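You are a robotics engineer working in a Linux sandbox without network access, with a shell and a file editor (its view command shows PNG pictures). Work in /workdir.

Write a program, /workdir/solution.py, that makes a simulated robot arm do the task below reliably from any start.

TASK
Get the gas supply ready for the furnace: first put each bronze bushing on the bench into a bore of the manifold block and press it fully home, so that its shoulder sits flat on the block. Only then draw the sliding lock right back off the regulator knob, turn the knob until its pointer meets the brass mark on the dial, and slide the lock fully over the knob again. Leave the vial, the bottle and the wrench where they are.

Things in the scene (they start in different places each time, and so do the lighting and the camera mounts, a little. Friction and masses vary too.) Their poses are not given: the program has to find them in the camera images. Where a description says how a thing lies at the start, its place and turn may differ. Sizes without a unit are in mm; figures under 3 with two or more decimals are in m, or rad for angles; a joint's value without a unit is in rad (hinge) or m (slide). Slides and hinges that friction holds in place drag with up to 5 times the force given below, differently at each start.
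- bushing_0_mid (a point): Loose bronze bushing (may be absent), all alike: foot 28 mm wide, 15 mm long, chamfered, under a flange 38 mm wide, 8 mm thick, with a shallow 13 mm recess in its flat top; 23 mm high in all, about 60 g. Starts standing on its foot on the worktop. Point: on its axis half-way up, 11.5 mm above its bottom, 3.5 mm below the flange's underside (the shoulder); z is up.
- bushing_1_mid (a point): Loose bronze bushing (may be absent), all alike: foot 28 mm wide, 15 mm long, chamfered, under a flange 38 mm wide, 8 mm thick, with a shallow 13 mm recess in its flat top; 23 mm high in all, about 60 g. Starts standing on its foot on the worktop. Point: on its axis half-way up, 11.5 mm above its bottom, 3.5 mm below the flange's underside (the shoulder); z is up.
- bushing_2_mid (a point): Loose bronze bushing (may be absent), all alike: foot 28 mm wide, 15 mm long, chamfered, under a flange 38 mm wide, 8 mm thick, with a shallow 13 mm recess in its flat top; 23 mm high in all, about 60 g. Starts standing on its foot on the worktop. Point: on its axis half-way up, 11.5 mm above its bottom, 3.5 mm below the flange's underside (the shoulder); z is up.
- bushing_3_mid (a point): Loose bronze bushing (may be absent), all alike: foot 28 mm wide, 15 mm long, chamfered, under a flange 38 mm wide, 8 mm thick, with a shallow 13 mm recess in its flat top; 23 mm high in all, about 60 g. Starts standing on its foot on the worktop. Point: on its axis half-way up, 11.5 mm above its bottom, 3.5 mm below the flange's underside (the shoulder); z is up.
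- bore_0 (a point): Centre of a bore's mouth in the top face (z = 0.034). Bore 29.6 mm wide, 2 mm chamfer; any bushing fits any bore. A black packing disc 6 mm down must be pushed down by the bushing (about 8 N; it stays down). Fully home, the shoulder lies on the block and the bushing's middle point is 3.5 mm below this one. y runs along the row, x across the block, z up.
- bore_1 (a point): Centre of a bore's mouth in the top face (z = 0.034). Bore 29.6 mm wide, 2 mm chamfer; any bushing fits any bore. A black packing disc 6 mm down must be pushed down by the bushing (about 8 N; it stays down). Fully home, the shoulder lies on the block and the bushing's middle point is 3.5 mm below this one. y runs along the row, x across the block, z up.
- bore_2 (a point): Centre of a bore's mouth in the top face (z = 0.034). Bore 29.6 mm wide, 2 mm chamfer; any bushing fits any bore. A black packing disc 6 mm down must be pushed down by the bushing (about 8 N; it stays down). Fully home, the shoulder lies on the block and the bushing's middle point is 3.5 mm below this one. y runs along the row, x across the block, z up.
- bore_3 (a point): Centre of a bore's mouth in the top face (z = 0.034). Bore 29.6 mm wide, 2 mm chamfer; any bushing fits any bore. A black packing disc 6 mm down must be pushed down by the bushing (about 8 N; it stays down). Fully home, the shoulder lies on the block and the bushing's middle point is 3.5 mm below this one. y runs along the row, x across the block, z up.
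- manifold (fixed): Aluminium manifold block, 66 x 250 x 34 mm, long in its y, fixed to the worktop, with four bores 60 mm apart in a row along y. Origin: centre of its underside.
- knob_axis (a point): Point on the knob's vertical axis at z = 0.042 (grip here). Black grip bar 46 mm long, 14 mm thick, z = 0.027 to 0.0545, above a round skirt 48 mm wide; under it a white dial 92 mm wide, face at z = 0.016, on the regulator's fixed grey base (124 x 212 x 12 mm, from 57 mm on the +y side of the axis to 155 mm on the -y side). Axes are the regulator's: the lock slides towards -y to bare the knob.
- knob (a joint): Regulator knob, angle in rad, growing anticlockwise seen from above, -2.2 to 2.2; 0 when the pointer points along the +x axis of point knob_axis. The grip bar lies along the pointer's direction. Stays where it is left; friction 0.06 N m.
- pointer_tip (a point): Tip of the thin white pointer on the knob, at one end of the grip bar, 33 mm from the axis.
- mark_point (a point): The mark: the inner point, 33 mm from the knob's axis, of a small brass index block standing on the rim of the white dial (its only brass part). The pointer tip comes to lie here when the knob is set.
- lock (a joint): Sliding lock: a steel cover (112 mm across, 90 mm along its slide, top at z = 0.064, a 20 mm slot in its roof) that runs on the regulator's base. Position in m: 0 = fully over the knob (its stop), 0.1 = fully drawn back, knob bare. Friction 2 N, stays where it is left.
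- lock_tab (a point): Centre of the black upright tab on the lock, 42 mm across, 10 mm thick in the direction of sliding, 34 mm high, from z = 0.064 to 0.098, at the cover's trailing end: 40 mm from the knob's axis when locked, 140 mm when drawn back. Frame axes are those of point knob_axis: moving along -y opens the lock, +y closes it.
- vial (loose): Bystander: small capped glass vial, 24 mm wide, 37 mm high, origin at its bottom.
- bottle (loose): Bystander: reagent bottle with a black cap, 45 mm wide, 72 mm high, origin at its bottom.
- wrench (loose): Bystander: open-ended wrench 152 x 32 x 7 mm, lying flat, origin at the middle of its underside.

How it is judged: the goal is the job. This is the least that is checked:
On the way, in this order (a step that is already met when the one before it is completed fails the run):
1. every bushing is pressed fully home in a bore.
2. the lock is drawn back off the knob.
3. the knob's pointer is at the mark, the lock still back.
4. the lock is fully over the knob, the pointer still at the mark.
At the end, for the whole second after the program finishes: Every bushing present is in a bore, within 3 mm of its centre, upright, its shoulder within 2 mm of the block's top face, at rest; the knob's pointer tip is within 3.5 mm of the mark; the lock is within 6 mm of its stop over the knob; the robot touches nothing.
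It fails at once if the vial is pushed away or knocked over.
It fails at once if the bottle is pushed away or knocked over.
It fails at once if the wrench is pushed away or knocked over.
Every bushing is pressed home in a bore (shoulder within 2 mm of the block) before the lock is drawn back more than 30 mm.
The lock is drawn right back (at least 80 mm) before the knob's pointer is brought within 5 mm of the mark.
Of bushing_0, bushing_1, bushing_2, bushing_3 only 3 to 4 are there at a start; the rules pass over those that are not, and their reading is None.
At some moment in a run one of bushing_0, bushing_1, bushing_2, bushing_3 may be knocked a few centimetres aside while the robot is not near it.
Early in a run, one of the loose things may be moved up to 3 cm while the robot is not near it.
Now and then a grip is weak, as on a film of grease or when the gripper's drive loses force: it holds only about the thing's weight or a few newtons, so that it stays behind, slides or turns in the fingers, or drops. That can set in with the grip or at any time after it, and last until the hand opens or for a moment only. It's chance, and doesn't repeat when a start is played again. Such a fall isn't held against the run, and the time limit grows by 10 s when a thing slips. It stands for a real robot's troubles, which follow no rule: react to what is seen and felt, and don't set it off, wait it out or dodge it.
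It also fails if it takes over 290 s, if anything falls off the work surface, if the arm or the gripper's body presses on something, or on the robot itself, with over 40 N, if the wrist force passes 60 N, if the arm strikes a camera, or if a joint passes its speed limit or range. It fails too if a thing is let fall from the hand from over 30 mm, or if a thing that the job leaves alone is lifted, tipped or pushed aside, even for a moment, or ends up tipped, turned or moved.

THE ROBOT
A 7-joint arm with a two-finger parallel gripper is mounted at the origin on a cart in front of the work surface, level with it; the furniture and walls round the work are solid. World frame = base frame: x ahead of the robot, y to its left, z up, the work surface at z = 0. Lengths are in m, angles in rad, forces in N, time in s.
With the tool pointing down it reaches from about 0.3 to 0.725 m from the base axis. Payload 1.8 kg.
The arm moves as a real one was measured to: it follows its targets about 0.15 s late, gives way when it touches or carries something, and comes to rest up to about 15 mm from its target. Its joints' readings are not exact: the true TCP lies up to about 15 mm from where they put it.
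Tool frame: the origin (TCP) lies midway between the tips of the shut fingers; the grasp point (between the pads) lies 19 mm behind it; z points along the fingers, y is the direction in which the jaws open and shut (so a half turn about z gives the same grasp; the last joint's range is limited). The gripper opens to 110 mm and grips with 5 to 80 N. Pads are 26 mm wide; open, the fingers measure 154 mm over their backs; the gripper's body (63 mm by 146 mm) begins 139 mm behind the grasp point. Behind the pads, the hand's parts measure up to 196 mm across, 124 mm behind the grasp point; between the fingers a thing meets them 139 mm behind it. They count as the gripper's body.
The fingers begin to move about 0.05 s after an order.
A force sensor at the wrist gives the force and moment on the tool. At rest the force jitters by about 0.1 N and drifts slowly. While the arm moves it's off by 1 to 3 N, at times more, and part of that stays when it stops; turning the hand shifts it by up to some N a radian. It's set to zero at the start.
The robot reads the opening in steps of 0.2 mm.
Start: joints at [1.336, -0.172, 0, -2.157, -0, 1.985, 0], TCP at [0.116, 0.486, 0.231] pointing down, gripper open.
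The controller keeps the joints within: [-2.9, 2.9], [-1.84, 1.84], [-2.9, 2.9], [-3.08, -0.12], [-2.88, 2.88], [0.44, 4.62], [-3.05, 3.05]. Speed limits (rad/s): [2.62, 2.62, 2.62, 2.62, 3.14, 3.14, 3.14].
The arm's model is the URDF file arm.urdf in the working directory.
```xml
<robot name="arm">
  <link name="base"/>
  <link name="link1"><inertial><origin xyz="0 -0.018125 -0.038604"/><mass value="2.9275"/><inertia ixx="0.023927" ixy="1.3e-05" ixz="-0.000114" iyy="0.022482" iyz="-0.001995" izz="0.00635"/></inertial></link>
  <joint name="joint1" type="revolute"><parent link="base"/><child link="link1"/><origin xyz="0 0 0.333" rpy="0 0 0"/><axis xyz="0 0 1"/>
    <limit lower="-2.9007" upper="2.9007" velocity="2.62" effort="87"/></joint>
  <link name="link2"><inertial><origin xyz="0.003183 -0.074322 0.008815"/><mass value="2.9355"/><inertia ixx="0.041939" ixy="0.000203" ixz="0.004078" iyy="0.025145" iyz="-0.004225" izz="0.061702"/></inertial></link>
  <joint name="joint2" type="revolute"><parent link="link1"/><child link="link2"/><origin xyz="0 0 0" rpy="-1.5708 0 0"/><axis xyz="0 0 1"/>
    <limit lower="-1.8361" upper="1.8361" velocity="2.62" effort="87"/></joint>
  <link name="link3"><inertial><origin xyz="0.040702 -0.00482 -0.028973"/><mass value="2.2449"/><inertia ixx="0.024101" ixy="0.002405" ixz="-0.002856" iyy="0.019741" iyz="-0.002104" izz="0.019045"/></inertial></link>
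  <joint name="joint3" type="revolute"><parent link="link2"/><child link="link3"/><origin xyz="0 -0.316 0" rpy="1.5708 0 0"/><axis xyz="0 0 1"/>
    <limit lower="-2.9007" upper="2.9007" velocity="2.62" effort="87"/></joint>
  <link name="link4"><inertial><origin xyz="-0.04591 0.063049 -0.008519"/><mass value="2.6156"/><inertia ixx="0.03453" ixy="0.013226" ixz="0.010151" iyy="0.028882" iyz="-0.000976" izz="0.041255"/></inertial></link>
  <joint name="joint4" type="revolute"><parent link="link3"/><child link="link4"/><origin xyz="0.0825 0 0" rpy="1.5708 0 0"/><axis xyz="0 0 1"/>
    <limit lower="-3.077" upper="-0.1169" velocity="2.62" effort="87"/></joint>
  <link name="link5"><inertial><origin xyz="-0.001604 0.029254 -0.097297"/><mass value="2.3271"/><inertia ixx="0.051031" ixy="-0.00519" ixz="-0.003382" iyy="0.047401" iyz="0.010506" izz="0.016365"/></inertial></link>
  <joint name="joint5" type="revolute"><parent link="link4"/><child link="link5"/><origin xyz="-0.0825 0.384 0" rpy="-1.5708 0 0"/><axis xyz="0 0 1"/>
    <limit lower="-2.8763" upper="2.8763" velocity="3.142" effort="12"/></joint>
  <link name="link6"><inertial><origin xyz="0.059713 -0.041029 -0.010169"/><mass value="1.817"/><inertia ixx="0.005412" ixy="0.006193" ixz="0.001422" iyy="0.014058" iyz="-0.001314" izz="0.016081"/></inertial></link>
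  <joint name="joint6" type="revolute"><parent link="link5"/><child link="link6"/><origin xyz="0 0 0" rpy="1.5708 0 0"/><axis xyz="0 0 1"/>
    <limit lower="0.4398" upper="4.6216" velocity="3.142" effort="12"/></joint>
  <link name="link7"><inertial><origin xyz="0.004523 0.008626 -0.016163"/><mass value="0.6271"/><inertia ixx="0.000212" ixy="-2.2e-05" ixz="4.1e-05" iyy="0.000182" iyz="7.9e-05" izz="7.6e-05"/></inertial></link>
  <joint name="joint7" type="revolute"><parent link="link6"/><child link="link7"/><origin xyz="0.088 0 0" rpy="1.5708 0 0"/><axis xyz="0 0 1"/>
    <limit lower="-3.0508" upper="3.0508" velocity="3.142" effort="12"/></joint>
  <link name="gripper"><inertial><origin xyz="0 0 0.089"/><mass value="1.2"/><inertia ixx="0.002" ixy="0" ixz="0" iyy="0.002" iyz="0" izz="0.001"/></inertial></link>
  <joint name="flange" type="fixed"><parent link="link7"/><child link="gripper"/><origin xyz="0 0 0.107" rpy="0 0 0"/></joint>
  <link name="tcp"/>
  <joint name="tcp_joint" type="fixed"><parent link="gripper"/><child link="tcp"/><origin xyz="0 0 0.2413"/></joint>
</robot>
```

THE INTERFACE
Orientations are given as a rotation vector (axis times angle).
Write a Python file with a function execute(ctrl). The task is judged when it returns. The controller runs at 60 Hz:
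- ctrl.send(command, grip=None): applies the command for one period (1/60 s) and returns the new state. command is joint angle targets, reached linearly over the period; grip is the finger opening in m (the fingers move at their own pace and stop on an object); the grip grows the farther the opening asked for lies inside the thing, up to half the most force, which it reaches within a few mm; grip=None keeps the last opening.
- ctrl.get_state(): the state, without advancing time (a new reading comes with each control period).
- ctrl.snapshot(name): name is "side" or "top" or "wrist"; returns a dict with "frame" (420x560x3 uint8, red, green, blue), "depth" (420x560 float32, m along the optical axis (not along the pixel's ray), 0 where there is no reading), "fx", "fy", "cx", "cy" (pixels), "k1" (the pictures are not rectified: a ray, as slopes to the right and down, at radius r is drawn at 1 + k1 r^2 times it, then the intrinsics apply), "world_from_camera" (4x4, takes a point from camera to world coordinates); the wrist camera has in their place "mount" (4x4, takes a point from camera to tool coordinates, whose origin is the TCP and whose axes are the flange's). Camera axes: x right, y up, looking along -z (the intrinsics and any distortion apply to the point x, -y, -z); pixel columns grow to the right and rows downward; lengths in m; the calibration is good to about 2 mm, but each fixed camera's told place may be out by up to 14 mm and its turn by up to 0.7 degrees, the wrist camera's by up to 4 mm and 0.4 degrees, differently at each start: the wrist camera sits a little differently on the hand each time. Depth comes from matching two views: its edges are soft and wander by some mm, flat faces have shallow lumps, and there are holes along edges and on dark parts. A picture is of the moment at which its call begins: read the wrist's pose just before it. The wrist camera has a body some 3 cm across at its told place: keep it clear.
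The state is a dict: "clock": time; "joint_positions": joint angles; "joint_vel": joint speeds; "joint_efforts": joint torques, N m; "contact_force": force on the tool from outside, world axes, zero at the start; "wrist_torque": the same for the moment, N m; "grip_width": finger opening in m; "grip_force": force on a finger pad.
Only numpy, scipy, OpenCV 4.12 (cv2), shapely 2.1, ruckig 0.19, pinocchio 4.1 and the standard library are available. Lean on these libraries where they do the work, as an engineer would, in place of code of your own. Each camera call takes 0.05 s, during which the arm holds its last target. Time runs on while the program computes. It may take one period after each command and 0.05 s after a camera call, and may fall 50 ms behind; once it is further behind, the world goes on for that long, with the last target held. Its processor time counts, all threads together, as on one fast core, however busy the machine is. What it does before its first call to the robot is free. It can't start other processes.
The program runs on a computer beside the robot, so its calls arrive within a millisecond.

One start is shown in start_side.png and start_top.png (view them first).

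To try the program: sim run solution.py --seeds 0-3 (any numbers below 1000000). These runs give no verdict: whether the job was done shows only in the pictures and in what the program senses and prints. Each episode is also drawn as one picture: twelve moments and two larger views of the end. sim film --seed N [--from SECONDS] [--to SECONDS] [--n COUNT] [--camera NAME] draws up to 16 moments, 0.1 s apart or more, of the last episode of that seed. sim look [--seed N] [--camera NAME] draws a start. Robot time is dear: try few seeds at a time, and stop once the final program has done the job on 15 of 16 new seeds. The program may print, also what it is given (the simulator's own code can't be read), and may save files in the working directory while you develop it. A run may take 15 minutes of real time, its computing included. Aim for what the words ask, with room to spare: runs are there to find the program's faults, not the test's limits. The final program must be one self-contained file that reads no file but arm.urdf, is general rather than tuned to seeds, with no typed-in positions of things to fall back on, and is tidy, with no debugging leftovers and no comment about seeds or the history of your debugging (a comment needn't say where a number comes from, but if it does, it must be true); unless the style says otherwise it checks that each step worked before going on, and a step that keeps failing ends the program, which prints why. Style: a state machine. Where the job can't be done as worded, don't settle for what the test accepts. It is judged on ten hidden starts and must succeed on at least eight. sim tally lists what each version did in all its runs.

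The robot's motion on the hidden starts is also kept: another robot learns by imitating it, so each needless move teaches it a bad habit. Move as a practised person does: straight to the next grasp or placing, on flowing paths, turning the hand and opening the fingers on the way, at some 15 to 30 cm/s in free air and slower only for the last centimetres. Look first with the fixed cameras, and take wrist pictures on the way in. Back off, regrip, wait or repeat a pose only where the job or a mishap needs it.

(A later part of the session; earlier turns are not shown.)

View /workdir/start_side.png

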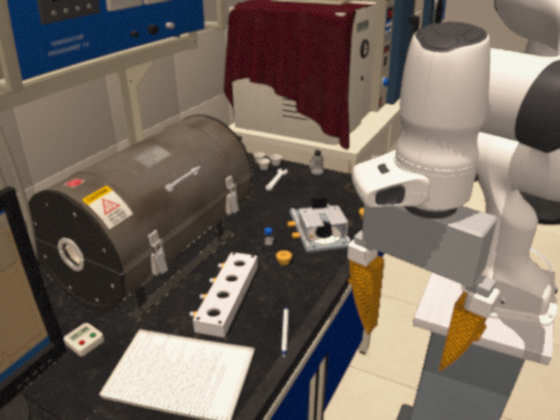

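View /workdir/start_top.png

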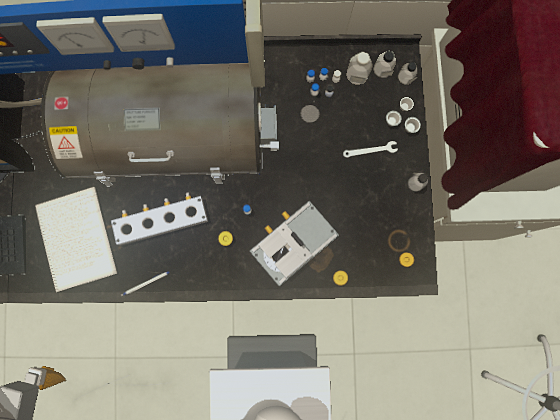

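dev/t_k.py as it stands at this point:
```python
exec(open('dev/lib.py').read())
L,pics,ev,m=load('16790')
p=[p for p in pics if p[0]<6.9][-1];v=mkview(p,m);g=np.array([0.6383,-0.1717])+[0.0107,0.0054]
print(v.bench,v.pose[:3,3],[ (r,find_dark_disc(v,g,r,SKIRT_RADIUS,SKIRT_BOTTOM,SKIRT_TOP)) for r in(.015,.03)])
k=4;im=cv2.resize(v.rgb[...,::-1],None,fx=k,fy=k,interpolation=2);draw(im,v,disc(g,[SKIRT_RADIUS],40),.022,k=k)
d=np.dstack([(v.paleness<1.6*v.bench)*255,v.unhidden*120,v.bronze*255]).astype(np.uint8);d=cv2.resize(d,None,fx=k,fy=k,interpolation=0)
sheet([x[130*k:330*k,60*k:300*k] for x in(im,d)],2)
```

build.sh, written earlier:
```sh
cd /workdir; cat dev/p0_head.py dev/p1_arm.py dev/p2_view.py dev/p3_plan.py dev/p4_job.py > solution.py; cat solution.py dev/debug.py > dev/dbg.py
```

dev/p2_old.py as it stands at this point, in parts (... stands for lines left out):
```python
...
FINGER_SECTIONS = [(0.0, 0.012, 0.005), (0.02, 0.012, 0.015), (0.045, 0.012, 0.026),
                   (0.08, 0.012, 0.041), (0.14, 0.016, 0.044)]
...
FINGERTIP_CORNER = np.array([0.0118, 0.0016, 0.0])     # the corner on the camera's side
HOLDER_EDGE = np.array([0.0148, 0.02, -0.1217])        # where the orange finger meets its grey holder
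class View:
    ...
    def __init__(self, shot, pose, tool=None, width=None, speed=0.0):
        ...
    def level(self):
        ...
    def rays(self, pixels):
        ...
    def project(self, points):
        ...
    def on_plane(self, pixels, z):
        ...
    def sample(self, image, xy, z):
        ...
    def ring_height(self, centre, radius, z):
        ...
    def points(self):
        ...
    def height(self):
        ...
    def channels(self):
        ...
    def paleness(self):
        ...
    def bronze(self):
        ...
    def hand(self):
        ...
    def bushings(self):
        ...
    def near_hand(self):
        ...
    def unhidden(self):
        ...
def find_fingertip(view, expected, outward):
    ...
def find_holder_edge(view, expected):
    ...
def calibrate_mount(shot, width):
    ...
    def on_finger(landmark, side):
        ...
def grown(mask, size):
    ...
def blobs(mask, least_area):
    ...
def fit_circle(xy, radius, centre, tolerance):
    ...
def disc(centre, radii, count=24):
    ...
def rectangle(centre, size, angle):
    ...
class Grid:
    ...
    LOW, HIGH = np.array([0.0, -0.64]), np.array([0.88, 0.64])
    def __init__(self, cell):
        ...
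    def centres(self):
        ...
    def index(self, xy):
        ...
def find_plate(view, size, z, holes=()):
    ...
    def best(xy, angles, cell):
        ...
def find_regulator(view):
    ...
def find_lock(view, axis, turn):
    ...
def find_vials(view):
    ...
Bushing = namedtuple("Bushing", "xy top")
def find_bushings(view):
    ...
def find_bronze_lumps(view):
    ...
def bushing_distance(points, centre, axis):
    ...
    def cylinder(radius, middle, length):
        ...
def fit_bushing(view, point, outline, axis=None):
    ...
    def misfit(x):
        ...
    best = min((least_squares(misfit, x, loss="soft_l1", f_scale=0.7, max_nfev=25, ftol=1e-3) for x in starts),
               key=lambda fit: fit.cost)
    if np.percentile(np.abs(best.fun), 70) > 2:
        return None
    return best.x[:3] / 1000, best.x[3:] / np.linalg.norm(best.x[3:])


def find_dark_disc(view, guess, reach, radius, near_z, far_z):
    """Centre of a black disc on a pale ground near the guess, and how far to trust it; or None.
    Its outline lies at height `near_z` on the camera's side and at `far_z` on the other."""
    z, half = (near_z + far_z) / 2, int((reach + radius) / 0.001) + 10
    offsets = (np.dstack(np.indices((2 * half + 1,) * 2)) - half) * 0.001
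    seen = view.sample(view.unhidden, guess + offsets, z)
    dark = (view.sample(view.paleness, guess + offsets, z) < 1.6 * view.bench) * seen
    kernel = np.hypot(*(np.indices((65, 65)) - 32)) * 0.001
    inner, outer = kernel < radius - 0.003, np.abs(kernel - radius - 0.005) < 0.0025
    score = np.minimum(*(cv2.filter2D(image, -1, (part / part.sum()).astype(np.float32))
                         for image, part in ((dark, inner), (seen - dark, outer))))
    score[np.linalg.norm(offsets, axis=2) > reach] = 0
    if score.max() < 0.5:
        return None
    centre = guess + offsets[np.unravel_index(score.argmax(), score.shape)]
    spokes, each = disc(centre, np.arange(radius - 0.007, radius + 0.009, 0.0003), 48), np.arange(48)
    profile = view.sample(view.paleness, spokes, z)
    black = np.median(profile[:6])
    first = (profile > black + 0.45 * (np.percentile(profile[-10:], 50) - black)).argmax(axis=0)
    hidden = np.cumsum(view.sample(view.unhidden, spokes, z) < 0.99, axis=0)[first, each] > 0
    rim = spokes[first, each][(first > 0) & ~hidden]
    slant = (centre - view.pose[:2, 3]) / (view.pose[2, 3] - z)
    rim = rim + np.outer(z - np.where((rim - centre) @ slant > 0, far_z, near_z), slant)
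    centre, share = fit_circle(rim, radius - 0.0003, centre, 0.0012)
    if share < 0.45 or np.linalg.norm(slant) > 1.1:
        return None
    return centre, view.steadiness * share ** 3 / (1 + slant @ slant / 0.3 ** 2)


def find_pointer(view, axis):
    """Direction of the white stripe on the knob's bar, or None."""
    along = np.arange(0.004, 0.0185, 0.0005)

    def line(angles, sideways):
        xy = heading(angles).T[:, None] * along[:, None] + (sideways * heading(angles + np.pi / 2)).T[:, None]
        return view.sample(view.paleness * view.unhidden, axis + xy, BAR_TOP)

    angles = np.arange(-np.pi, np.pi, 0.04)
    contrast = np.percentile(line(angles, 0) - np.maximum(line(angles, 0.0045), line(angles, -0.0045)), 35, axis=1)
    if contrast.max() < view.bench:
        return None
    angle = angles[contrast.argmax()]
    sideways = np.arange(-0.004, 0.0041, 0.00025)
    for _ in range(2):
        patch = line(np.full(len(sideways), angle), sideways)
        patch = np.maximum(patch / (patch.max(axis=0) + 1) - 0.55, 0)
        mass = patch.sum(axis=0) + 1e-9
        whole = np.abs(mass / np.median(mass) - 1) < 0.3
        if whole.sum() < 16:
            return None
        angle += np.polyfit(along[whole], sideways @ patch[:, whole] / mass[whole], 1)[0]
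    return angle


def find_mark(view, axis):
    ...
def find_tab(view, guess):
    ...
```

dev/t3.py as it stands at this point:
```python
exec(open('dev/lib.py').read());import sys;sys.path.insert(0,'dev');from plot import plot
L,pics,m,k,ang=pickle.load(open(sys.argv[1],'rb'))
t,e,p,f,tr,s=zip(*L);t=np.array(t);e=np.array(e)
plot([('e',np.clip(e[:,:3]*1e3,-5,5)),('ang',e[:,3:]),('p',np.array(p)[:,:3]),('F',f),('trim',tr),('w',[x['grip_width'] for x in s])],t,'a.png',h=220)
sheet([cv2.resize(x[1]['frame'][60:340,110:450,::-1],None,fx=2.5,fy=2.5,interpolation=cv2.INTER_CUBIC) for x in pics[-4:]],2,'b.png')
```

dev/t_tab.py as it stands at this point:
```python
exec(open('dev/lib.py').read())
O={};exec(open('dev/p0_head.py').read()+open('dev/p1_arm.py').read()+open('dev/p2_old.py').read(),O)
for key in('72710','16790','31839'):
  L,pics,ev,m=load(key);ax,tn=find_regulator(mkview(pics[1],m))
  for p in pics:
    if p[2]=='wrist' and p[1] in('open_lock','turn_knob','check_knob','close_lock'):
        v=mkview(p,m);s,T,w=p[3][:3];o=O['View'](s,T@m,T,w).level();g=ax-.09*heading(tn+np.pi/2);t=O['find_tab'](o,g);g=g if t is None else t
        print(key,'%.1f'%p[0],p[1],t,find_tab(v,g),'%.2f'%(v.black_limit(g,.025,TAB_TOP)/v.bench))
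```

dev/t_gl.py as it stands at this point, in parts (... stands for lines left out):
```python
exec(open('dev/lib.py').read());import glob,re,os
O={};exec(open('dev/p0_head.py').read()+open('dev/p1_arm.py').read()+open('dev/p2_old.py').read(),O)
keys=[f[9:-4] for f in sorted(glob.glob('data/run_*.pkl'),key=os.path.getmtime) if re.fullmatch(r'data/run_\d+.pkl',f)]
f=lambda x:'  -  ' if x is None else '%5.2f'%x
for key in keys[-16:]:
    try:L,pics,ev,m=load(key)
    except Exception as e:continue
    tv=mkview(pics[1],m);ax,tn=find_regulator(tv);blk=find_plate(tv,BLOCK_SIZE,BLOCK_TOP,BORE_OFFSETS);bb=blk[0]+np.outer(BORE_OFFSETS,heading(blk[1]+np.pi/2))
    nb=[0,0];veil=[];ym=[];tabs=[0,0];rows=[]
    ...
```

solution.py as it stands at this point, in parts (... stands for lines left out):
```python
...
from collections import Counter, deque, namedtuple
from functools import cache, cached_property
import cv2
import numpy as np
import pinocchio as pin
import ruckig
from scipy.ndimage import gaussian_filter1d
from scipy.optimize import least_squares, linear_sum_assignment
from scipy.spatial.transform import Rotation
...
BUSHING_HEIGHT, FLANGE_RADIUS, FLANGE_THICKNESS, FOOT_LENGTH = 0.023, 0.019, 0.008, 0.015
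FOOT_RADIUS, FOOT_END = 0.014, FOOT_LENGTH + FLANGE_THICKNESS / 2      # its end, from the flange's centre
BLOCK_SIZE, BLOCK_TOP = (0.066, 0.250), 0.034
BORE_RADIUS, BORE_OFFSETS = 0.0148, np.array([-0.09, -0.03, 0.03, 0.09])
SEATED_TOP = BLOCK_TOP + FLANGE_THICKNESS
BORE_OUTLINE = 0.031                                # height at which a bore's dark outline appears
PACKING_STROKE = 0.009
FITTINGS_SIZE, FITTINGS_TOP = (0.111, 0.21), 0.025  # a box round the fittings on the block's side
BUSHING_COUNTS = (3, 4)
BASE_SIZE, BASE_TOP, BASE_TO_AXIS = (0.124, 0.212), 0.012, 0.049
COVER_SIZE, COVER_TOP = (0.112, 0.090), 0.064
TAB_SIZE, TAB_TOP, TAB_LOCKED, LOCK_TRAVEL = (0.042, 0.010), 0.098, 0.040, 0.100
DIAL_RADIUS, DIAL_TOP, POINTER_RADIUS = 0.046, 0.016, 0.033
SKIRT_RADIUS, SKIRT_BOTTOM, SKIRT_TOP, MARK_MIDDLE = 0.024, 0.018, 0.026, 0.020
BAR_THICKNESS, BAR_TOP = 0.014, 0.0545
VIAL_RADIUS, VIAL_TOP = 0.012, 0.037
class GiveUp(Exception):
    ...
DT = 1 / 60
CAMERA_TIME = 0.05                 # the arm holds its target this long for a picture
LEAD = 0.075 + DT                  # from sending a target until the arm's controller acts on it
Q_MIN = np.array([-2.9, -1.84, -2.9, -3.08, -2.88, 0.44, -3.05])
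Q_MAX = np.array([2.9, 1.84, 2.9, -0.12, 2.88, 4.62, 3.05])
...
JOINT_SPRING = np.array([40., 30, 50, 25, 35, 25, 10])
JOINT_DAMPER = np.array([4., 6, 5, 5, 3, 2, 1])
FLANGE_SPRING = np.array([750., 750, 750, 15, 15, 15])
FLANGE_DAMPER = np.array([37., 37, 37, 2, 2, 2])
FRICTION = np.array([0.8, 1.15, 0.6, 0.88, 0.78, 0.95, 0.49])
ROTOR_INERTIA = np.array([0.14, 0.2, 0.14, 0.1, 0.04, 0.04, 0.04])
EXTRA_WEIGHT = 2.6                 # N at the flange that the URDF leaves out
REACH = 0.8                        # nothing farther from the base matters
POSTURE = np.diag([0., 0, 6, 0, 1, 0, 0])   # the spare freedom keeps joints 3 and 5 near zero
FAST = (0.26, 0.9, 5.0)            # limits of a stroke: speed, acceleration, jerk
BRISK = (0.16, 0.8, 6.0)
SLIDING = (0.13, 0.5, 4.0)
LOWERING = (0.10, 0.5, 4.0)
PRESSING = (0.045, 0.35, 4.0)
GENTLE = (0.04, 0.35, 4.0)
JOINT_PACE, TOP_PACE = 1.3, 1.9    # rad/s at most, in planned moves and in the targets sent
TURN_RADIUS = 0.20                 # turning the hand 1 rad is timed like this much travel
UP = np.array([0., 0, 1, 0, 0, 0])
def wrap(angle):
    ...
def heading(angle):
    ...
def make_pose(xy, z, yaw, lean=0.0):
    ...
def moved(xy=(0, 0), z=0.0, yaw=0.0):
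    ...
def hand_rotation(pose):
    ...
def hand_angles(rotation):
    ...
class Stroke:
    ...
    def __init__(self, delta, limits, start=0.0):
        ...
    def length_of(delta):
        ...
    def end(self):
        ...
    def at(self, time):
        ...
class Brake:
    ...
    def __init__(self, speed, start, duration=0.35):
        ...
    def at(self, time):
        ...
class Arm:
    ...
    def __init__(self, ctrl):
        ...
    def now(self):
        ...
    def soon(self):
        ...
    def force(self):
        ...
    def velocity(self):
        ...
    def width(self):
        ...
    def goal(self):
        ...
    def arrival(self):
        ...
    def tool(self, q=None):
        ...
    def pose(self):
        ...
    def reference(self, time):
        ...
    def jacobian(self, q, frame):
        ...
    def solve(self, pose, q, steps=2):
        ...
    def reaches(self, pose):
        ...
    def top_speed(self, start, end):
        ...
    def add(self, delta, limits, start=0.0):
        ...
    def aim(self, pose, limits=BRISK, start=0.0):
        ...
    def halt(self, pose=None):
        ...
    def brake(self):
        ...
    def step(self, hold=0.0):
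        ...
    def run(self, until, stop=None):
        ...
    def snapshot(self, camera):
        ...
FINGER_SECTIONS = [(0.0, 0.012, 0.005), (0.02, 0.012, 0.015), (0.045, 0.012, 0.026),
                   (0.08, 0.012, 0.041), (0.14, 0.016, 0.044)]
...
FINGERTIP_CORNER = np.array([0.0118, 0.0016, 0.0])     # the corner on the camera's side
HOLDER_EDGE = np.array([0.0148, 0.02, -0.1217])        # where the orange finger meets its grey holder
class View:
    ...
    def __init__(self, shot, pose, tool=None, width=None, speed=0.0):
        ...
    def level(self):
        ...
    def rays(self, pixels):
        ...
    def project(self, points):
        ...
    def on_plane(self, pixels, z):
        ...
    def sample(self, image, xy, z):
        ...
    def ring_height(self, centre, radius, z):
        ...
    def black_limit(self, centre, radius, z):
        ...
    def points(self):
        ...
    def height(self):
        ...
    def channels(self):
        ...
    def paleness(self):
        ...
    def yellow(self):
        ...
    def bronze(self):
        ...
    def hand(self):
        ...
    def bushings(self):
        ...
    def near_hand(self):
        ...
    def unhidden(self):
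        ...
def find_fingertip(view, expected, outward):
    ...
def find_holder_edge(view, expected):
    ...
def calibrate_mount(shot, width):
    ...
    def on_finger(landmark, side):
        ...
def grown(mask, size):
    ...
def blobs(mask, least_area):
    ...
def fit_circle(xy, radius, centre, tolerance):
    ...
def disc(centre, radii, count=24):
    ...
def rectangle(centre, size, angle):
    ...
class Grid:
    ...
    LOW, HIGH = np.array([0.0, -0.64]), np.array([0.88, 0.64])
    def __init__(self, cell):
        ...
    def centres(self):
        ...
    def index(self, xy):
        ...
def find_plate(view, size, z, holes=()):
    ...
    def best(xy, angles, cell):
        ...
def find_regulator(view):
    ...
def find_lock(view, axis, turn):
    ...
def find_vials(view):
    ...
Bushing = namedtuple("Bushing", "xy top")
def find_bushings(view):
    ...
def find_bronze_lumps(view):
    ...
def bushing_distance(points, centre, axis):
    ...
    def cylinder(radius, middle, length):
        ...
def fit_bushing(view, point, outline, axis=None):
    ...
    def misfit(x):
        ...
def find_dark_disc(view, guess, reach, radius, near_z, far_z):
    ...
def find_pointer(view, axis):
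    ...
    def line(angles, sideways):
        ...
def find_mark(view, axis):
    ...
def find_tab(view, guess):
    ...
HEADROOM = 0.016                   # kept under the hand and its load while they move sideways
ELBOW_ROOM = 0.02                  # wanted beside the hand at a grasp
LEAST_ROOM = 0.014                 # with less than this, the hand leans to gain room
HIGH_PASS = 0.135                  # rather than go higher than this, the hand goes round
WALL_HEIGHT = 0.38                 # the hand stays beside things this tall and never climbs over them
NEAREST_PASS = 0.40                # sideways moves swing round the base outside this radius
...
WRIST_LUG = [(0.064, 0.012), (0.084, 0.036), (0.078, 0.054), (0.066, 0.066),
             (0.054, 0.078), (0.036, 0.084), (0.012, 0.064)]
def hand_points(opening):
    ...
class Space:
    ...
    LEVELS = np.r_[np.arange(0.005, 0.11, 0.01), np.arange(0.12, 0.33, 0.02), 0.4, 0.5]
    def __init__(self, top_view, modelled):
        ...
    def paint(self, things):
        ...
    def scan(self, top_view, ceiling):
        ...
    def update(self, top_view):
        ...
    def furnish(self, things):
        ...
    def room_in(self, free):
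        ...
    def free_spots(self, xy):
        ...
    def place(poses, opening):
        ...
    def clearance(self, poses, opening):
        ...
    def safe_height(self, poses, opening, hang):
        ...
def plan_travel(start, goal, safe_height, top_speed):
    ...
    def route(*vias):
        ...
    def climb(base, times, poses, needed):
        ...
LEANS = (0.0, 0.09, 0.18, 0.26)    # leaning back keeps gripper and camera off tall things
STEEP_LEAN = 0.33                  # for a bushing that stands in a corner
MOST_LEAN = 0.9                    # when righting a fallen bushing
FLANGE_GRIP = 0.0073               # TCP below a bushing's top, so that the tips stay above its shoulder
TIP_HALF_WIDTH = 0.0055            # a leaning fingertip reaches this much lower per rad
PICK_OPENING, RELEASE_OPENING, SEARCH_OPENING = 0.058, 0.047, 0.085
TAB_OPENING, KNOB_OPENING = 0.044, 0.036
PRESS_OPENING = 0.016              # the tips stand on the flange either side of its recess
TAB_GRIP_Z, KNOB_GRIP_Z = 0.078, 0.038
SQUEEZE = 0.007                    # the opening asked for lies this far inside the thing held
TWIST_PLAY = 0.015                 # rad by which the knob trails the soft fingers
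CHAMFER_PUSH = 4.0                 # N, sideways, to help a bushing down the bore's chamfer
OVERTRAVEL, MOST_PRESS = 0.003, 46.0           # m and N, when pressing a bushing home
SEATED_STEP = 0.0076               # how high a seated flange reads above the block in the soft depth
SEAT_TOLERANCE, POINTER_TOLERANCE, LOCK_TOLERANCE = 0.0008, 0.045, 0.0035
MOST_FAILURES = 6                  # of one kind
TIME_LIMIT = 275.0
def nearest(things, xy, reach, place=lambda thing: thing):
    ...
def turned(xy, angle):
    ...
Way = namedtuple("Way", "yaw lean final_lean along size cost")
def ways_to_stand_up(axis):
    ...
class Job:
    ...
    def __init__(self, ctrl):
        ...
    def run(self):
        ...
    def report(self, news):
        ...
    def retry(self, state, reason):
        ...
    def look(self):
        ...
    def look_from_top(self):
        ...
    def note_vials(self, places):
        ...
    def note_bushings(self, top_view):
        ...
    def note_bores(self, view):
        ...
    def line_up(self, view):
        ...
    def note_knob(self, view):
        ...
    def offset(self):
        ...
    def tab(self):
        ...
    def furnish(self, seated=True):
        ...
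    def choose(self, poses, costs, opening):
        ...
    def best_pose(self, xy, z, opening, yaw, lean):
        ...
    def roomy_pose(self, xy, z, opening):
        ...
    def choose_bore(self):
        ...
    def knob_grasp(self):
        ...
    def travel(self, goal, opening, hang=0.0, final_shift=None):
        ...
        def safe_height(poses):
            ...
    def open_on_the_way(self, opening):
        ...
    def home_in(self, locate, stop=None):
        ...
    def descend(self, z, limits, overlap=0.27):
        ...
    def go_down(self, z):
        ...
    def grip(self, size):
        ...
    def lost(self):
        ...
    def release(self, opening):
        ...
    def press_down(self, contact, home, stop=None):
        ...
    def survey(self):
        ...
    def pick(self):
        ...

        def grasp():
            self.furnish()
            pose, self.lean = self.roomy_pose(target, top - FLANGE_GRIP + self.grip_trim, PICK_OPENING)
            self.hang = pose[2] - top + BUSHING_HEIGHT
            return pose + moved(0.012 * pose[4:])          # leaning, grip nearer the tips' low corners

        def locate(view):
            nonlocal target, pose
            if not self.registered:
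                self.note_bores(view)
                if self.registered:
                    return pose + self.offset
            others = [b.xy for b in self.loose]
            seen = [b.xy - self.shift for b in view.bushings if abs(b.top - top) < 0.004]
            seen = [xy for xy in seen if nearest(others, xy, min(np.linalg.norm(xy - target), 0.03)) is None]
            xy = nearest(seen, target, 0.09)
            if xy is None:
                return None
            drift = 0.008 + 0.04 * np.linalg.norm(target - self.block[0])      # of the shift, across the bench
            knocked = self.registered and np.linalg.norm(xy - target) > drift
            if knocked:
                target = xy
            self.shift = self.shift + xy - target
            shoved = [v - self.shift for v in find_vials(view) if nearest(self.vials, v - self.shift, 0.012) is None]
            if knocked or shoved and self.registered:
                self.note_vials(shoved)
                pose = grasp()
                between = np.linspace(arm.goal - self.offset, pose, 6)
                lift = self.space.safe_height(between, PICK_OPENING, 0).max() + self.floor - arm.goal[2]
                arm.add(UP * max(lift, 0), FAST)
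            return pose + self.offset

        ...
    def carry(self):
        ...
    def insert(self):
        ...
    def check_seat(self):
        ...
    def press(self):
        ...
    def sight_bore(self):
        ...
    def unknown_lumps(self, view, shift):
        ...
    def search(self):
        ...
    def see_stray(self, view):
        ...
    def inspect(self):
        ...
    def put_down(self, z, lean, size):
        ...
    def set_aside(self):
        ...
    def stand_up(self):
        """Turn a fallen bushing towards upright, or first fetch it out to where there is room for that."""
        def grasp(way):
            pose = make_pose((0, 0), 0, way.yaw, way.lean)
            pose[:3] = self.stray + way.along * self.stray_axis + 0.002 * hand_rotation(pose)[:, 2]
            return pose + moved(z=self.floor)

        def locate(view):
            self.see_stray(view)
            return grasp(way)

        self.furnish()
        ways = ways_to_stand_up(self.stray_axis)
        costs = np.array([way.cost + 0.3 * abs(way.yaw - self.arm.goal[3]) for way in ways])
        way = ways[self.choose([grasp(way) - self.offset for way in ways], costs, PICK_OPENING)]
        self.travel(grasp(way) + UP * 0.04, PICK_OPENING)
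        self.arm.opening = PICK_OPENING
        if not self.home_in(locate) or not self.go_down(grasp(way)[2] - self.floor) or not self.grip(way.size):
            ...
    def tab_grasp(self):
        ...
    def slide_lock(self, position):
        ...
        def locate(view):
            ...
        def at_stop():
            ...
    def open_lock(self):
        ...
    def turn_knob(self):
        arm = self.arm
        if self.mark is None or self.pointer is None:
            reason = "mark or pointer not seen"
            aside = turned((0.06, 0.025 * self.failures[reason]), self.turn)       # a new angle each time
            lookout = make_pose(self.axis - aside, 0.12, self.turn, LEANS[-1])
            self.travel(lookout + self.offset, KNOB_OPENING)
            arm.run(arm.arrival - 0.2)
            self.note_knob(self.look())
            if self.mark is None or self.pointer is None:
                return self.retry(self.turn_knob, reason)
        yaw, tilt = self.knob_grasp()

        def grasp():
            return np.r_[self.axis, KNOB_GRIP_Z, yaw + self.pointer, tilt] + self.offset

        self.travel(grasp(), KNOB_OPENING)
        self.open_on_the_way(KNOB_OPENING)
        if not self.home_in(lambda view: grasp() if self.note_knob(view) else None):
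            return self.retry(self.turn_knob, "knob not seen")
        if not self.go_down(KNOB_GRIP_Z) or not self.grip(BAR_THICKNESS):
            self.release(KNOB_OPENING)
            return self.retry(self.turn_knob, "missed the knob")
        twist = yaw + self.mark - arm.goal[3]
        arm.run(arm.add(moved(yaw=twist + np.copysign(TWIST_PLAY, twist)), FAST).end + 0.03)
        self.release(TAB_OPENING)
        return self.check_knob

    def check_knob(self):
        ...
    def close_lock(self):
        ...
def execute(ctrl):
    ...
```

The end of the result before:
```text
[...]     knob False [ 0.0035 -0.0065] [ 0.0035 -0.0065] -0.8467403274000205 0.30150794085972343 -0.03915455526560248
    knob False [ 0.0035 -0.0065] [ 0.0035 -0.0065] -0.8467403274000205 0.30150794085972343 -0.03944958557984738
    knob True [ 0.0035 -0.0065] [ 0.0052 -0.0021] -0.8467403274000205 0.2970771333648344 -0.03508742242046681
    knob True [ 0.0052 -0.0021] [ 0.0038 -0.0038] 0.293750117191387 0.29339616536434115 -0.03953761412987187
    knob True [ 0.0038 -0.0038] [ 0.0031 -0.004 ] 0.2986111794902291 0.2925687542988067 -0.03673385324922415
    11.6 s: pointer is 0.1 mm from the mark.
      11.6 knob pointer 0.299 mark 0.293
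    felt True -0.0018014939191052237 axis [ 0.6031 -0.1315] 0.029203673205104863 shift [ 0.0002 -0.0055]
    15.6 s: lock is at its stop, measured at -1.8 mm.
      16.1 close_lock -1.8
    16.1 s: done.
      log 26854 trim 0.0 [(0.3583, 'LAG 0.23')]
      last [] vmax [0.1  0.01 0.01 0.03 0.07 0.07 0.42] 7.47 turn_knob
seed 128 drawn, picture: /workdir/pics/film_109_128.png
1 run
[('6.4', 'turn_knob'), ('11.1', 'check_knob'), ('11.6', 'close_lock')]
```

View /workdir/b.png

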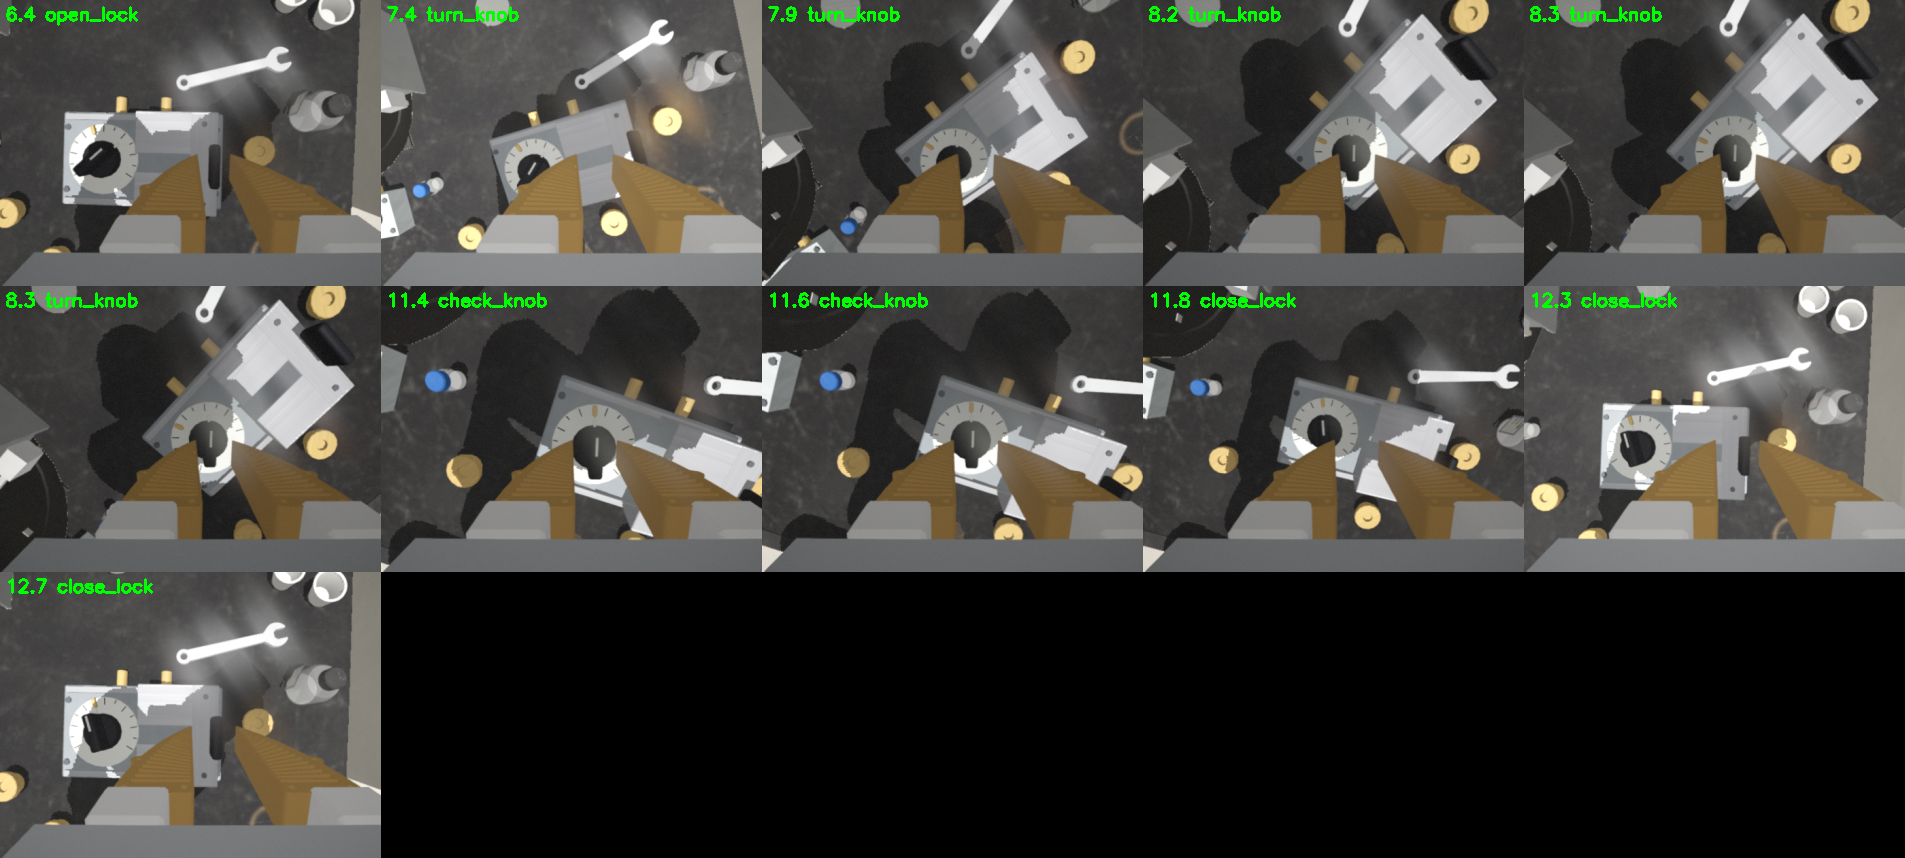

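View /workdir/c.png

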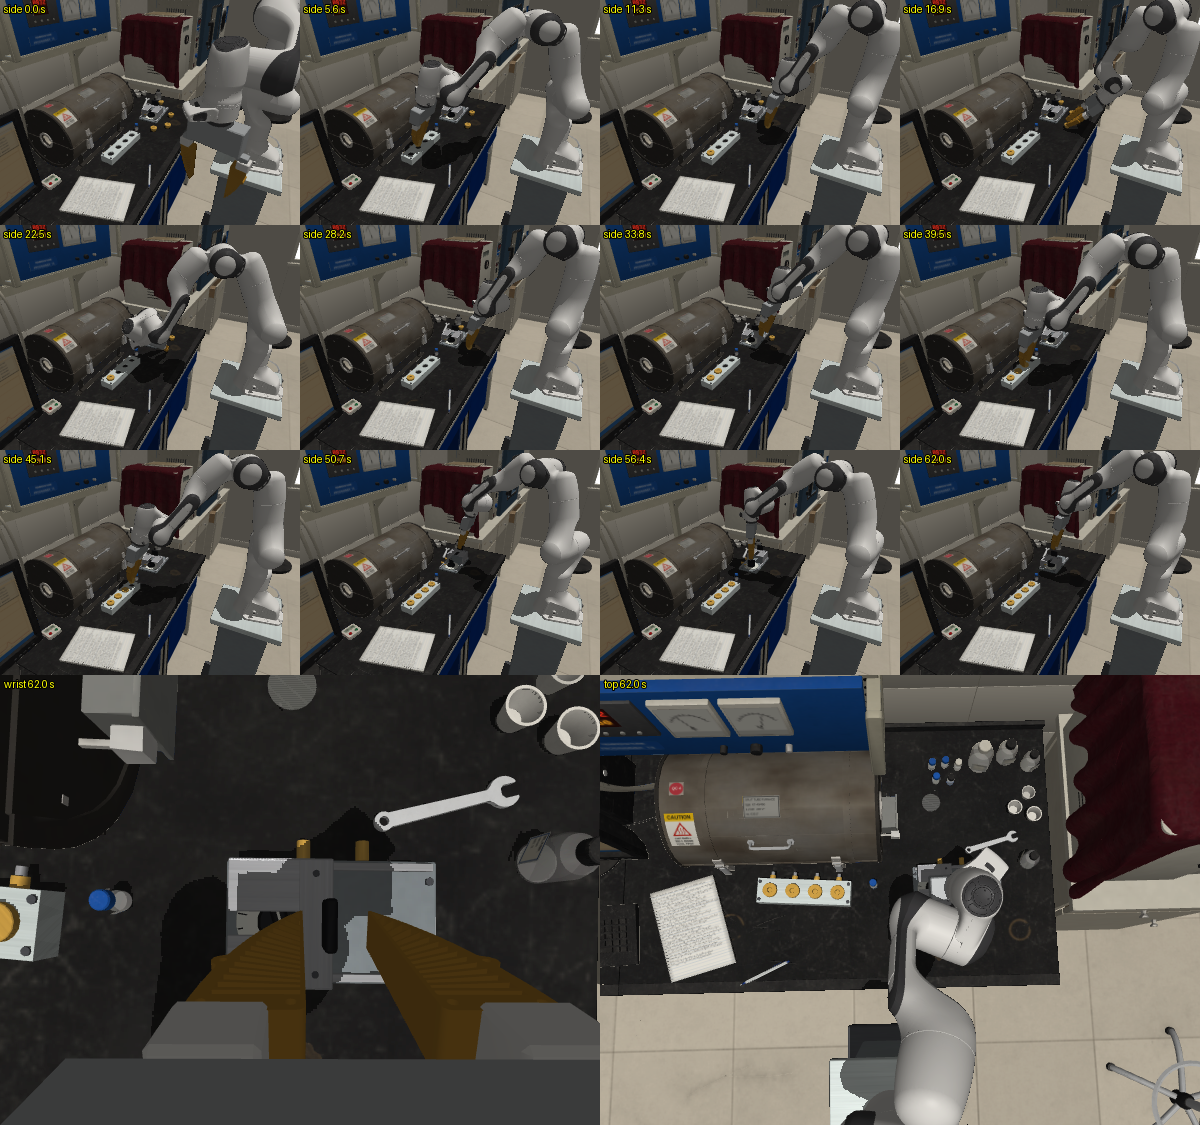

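```bash
cd /workdir && cp dev/p2_view.py dev/p2_old.py && python3 - <<'E'
exec(open('dev/ed.py').read())
edit('p2_view','''    black = np.median(profile[:6])
    first = (profile > black + 0.45 * (np.percentile(profile[-10:], 50) - black)).argmax(axis=0)
''','''    black, ground = np.median(profile[:6]), np.median(profile[-10:], axis=0)
    contrast = np.maximum(np.minimum(ground, np.median(ground)) - black, 0.7 * view.bench)     # less in a shadow
    first = (profile > black + 0.45 * contrast).argmax(axis=0)
''')
E
cat > dev/t_sp.py <<'E'
exec(open('dev/lib.py').read());import glob,re,os
O={};exec(open('dev/p0_head.py').read()+open('dev/p1_arm.py').read()+open('dev/p2_old.py').read(),O)
keys=[f[9:-4] for f in sorted(glob.glob('data/run_*.pkl'),key=os.path.getmtime) if re.fullmatch(r'data/run_\d+.pkl',f)]
for key in keys[-14:]:
    L,pics,ev,m=load(key);tv=mkview(pics[1],m);ax,tn=find_regulator(tv);blk=find_plate(tv,BLOCK_SIZE,BLOCK_TOP,BORE_OFFSETS);bb=blk[0]+np.outer(BORE_OFFSETS,heading(blk[1]+np.pi/2))
    R={'b':[0,0,[0]],'k':[0,0,[0]]}
    for p in pics:
        v=mkview(p,m) if p[2]=='wrist' else None
        if v is None:continue
        T=[('b',(b,.029,BORE_RADIUS,BORE_OUTLINE,BORE_OUTLINE)) for b in bb] if p[1] in('carry','insert') else [('k',(ax,.025,SKIRT_RADIUS,SKIRT_BOTTOM,SKIRT_TOP))] if 'lock' in p[1] or 'knob' in p[1] else []
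        for k,a in T:
            o,n=O['find_dark_disc'](v,*a),find_dark_disc(v,*a);R[k][0]+=bool(o);R[k][1]+=bool(n)
            if o and n:R[k][2].append(np.linalg.norm(o[0]-n[0])*1e3)
            if key=='26854':print('  %.1f'%p[0],p[1],o,n,v.bench,v.black_limit(ax,.034,.022),n and find_pointer(v,n[0]))
    print(key,*['%s %d->%d moved %.1f'%(k,a,b,max(c)) for k,(a,b,c) in R.items()])
E
python3 dev/t_sp.py
```

```text
43147 b 26->26 moved 0.4 k 7->7 moved 0.2
55509 b 18->18 moved 0.4 k 6->6 moved 0.2
36950 b 15->15 moved 0.5 k 6->6 moved 0.2
14856 b 25->25 moved 0.3 k 6->6 moved 0.4
92952 b 27->28 moved 0.6 k 7->7 moved 0.2
48384 b 17->17 moved 1.7 k 7->7 moved 0.5
87616 b 31->31 moved 0.9 k 7->6 moved 0.3
72119 b 32->33 moved 0.2 k 7->7 moved 0.3
31839 b 26->26 moved 0.5 k 7->8 moved 1.1
16790 b 0->0 moved 0.0 k 3->3 moved 0.2
42147 b 0->0 moved 0.0 k 5->5 moved 0.2
32751 b 21->22 moved 1.9 k 0->0 moved 0.0
55989 b 30->30 moved 0.7 k 7->7 moved 0.2
  3.0 open_lock None (array([ 0.6016, -0.134 ]), np.float64(0.02109672155267519)) 54.88947368421052 132.20430646394428 -0.8103942268402493
  3.4 open_lock None None 52.754965302703994 96.29313878855599 None
  3.9 open_lock None None 64.98230511716882 103.97168818747011 None
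  6.4 open_lock (array([ 0.6065, -0.1382]), np.float64(0.24351631675594376)) (array([ 0.6065, -0.1382]), np.float64(0.24351631675594376)) 65.22203869749883 104.35526191599813 -0.8175338939787448
  7.4 turn_knob None None 85.08786749482402 136.14058799171843 None
  7.9 turn_knob None None 55.778876256384905 89.24620201021585 None
  8.2 turn_knob None None 51.81562584482293 82.90500135171669 None
  8.3 turn_knob None None 51.96788241698422 83.14861186717475 None
  8.3 turn_knob None None 52.00620324758256 83.2099251961321 None
  11.4 check_knob (array([ 0.6068, -0.1354]), np.float64(0.13957996124992464)) (array([ 0.6068, -0.1354]), np.float64(0.13957996124992464)) 52.52722564922701 84.04356103876322 0.3224551260209324
  11.6 check_knob (array([ 0.6063, -0.1356]), np.float64(0.22537387537699727)) (array([ 0.6063, -0.1356]), np.float64(0.22537387537699727)) 52.206786520351784 83.53085843256285 0.3283412542463293
  11.8 close_lock (array([ 0.6055, -0.1363]), np.float64(0.2614472714562761)) (array([ 0.6055, -0.1363]), np.float64(0.2614472714562761)) 55.755739210284666 89.20918273645546 0.31928308533876276
  12.3 close_lock (array([ 0.6064, -0.1371]), np.float64(0.2097286447862788)) (array([ 0.6064, -0.1371]), np.float64(0.2097286447862788)) 81.54963084495488 130.4794093519278 0.32369787916886483
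  12.7 close_lock (array([ 0.6067, -0.1377]), np.float64(0.15035036324221912)) (array([ 0.6067, -0.1377]), np.float64(0.15035036324221912)) 73.75907845152449 118.01452552243919 0.3230338937809513
  15.6 close_lock None None 62.646378808758236 100.23420609401317 None
26854 b 0->0 moved 0.0 k 6->7 moved 0.1
```

```bash
cd /workdir && cp dev/p2_old.py dev/p2_view.py && cat > dev/t_k.py <<'E'
exec(open('dev/lib.py').read())
src=open('dev/p2_view.py').read();src=src[src.index('def find_dark_disc'):src.index('def find_pointer')]
exec(src.replace("    if score.max() < 0.5","    print('   score %.2f'%score.max(),end=' ')\n    if score.max() < 0.3").replace("    if share < 0.45","    print('share %.2f'%share,centre)\n    if share < 0.2"))
L,pics,ev,m=load('26854');ims=[]
for p in pics:
    if 7<p[0]<11.7:
        v=mkview(p,m);g=np.array([.6066,-.138]);print('%.1f'%p[0],end='');n=find_dark_disc(v,g,.015,SKIRT_RADIUS,SKIRT_BOTTOM,SKIRT_TOP)
        k=4;im=v.rgb[...,::-1].copy();im[v.unhidden==0,0]=255;im=cv2.resize(im,None,fx=k,fy=k,interpolation=2)
        if n:draw(im,v,disc(n[0],[SKIRT_RADIUS],40),.022,k=k);print('      ptr',find_pointer(v,n[0]))
        ims.append(im[170*k:310*k,220*k:380*k])
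sheet(ims[:6],3)
E
python3 dev/t_k.py
```

View /workdir/a.png

```text
7.4   score 0.63 share 0.38 [ 0.6062 -0.1375]
      ptr -0.818856206246069
7.9   score 0.46 share 0.58 [ 0.6067 -0.1365]
      ptr None
8.2   score 0.59 share 0.33 [ 0.6066 -0.1362]
      ptr -0.8054315840508933
8.3   score 0.60 share 0.42 [ 0.6067 -0.1354]
      ptr -0.820554938282449
8.3   score 0.60 share 0.46 [ 0.6083 -0.1336]
      ptr None
11.4   score 0.61 share 0.67 [ 0.6068 -0.1354]
      ptr 0.3227014933896132
11.6   score 0.67 share 0.83 [ 0.6063 -0.1356]
      ptr 0.3284188346780309
```

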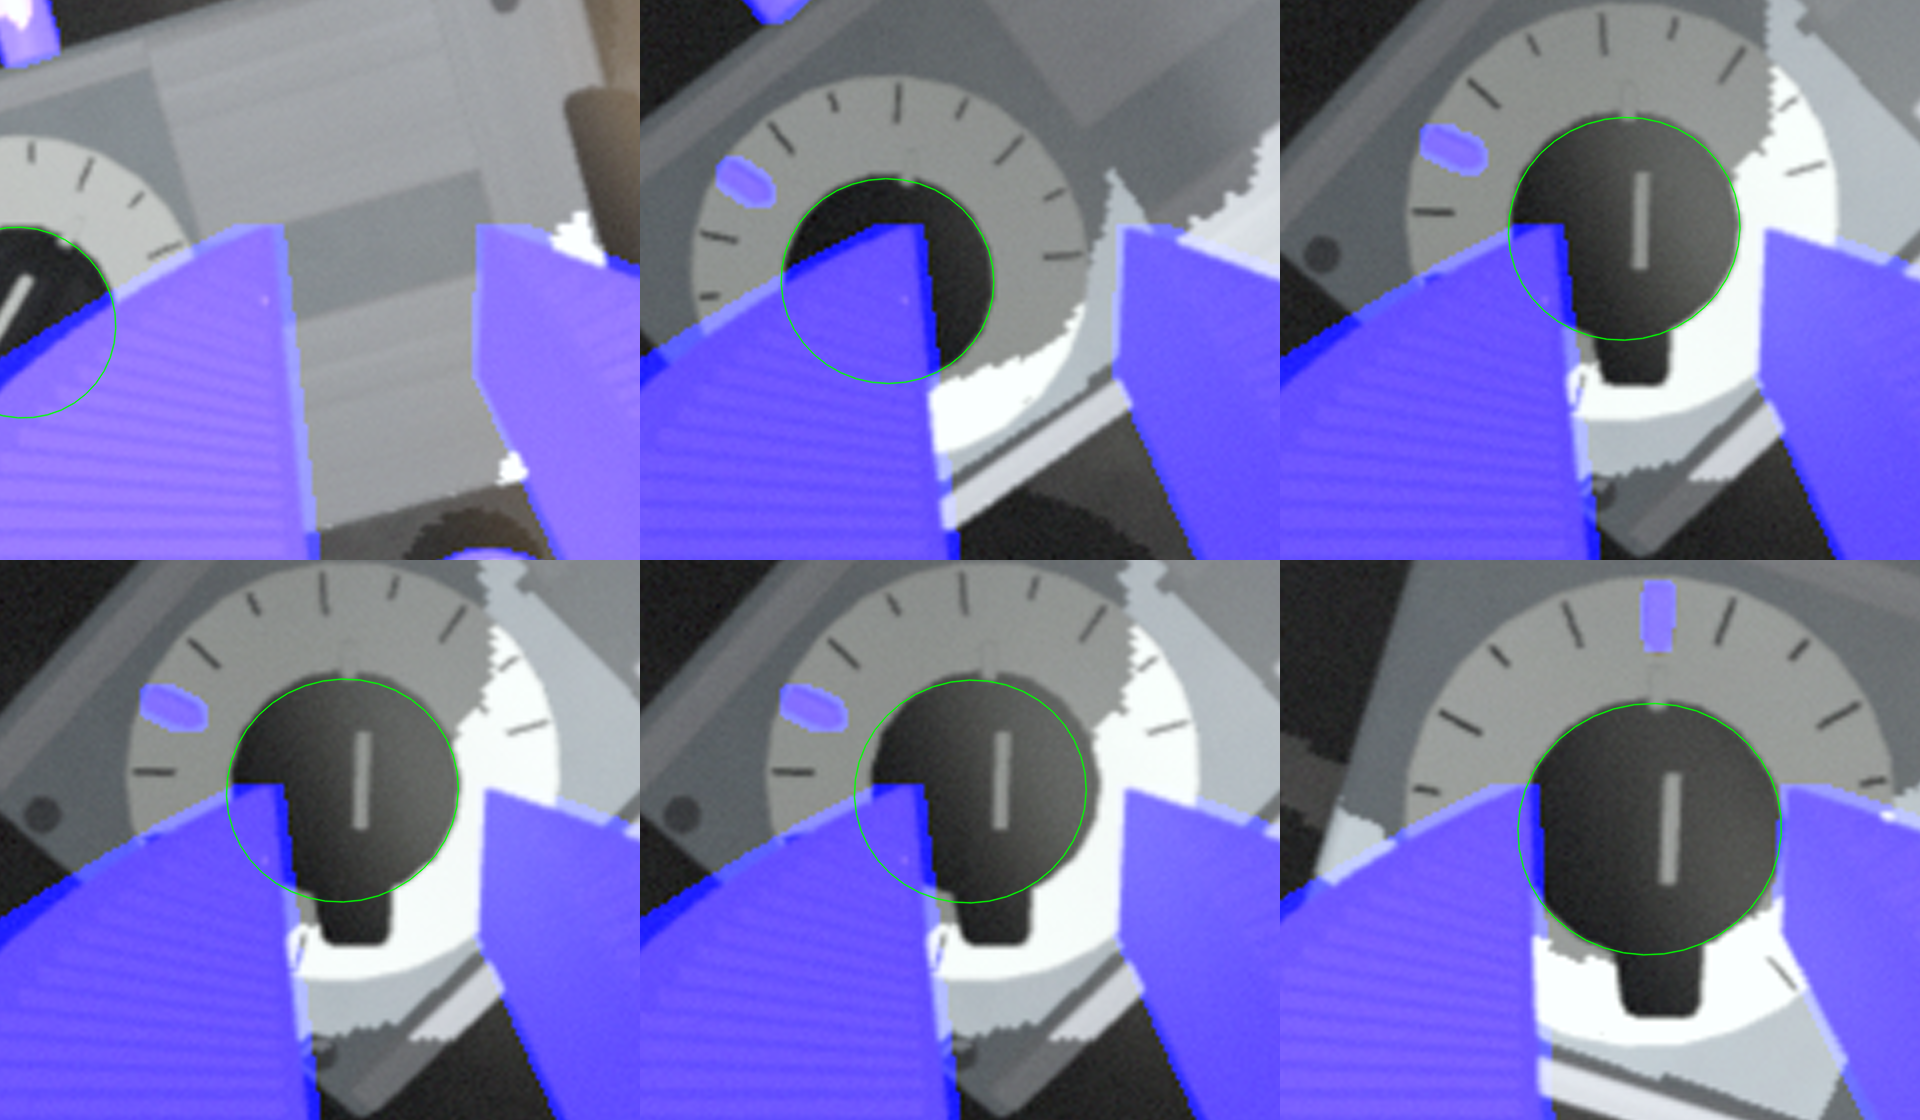

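```bash
cd /workdir && python3 - <<'E'
exec(open('dev/ed.py').read())
edit('p2_view','''    black = np.median(profile[:6])
    first = (profile > black + 0.45 * (np.percentile(profile[-10:], 50) - black)).argmax(axis=0)
''','''    black = np.median(profile[:6], axis=0)         # for each spoke, as glare may fall on one side
    first = (profile > black + 0.45 * np.maximum(np.median(profile[-10:]) - black, 0.5 * view.bench)).argmax(axis=0)
''')
edit('p4_job','''        self.travel(grasp(), KNOB_OPENING)
''','''        def locate(view):
            self.note_knob(view)                           # if the fingers hide it, the last sighting stands
            return grasp()

        self.travel(grasp(), KNOB_OPENING)
''','''        if not self.home_in(lambda view: grasp() if self.note_knob(view) else None):
            return self.retry(self.turn_knob, "knob not seen")
        if not self.go_down(KNOB_GRIP_Z) or''','''        if not self.home_in(locate) or not self.go_down(KNOB_GRIP_Z) or''')
E
sh dev/build.sh; awk 'length>120' solution.py; python3 dev/t_sp.py
```

```text
43147 b 26->26 moved 1.5 k 7->7 moved 0.2
55509 b 18->18 moved 1.0 k 6->7 moved 0.4
36950 b 15->15 moved 1.3 k 6->6 moved 0.1
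14856 b 25->25 moved 1.8 k 6->6 moved 0.2
92952 b 27->27 moved 1.1 k 7->7 moved 0.2
48384 b 17->17 moved 2.9 k 7->7 moved 0.5
87616 b 31->31 moved 3.7 k 7->8 moved 3.0
72119 b 32->35 moved 1.7 k 7->7 moved 0.1
31839 b 26->26 moved 1.7 k 7->7 moved 0.5
16790 b 0->0 moved 0.0 k 3->3 moved 0.4
42147 b 0->0 moved 0.0 k 5->5 moved 0.4
32751 b 21->21 moved 2.1 k 0->0 moved 0.0
55989 b 30->30 moved 1.3 k 7->7 moved 0.2
  3.0 open_lock None (array([ 0.6018, -0.134 ]), np.float64(0.027389282376425794)) 54.88947368421052 132.20430646394428 -0.8026026072191044
  3.4 open_lock None None 52.754965302703994 96.29313878855599 None
  3.9 open_lock None None 64.98230511716882 103.97168818747011 None
  6.4 open_lock (array([ 0.6065, -0.1382]), np.float64(0.24351631675594376)) (array([ 0.6065, -0.1382]), np.float64(0.24351631675594376)) 65.22203869749883 104.35526191599813 -0.8176155964399165
  7.4 turn_knob None None 85.08786749482402 136.14058799171843 None
  7.9 turn_knob None None 55.778876256384905 89.24620201021585 None
  8.2 turn_knob None (array([ 0.6071, -0.1358]), np.float64(0.17485431418980651)) 51.81562584482293 82.90500135171669 -0.8060123577265293
  8.3 turn_knob None (array([ 0.6072, -0.1358]), np.float64(0.24419843365998062)) 51.96788241698422 83.14861186717475 -0.8212522486592728
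  8.3 turn_knob None (array([ 0.6072, -0.1358]), np.float64(0.2439039212596913)) 52.00620324758256 83.2099251961321 -0.8208768345385398
  11.4 check_knob (array([ 0.6068, -0.1354]), np.float64(0.13957996124992464)) (array([ 0.607 , -0.1356]), np.float64(0.13957996124992464)) 52.52722564922701 84.04356103876322 0.32263266679589037
  11.6 check_knob (array([ 0.6063, -0.1356]), np.float64(0.22537387537699727)) (array([ 0.6067, -0.136 ]), np.float64(0.26506162743669825)) 52.206786520351784 83.53085843256285 0.3288889948721363
  11.8 close_lock (array([ 0.6055, -0.1363]), np.float64(0.2614472714562761)) (array([ 0.6055, -0.1365]), np.float64(0.2614472714562761)) 55.755739210284666 89.20918273645546 0.31957855337575114
  12.3 close_lock (array([ 0.6064, -0.1371]), np.float64(0.2097286447862788)) (array([ 0.6064, -0.1371]), np.float64(0.24461716843420775)) 81.54963084495488 130.4794093519278 0.3238624895140189
  12.7 close_lock (array([ 0.6067, -0.1377]), np.float64(0.15035036324221912)) (array([ 0.6067, -0.1377]), np.float64(0.15035036324221912)) 73.75907845152449 118.01452552243919 0.32288052133553663
  15.6 close_lock None None 62.646378808758236 100.23420609401317 None
26854 b 0->0 moved 0.0 k 6->10 moved 0.6
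```

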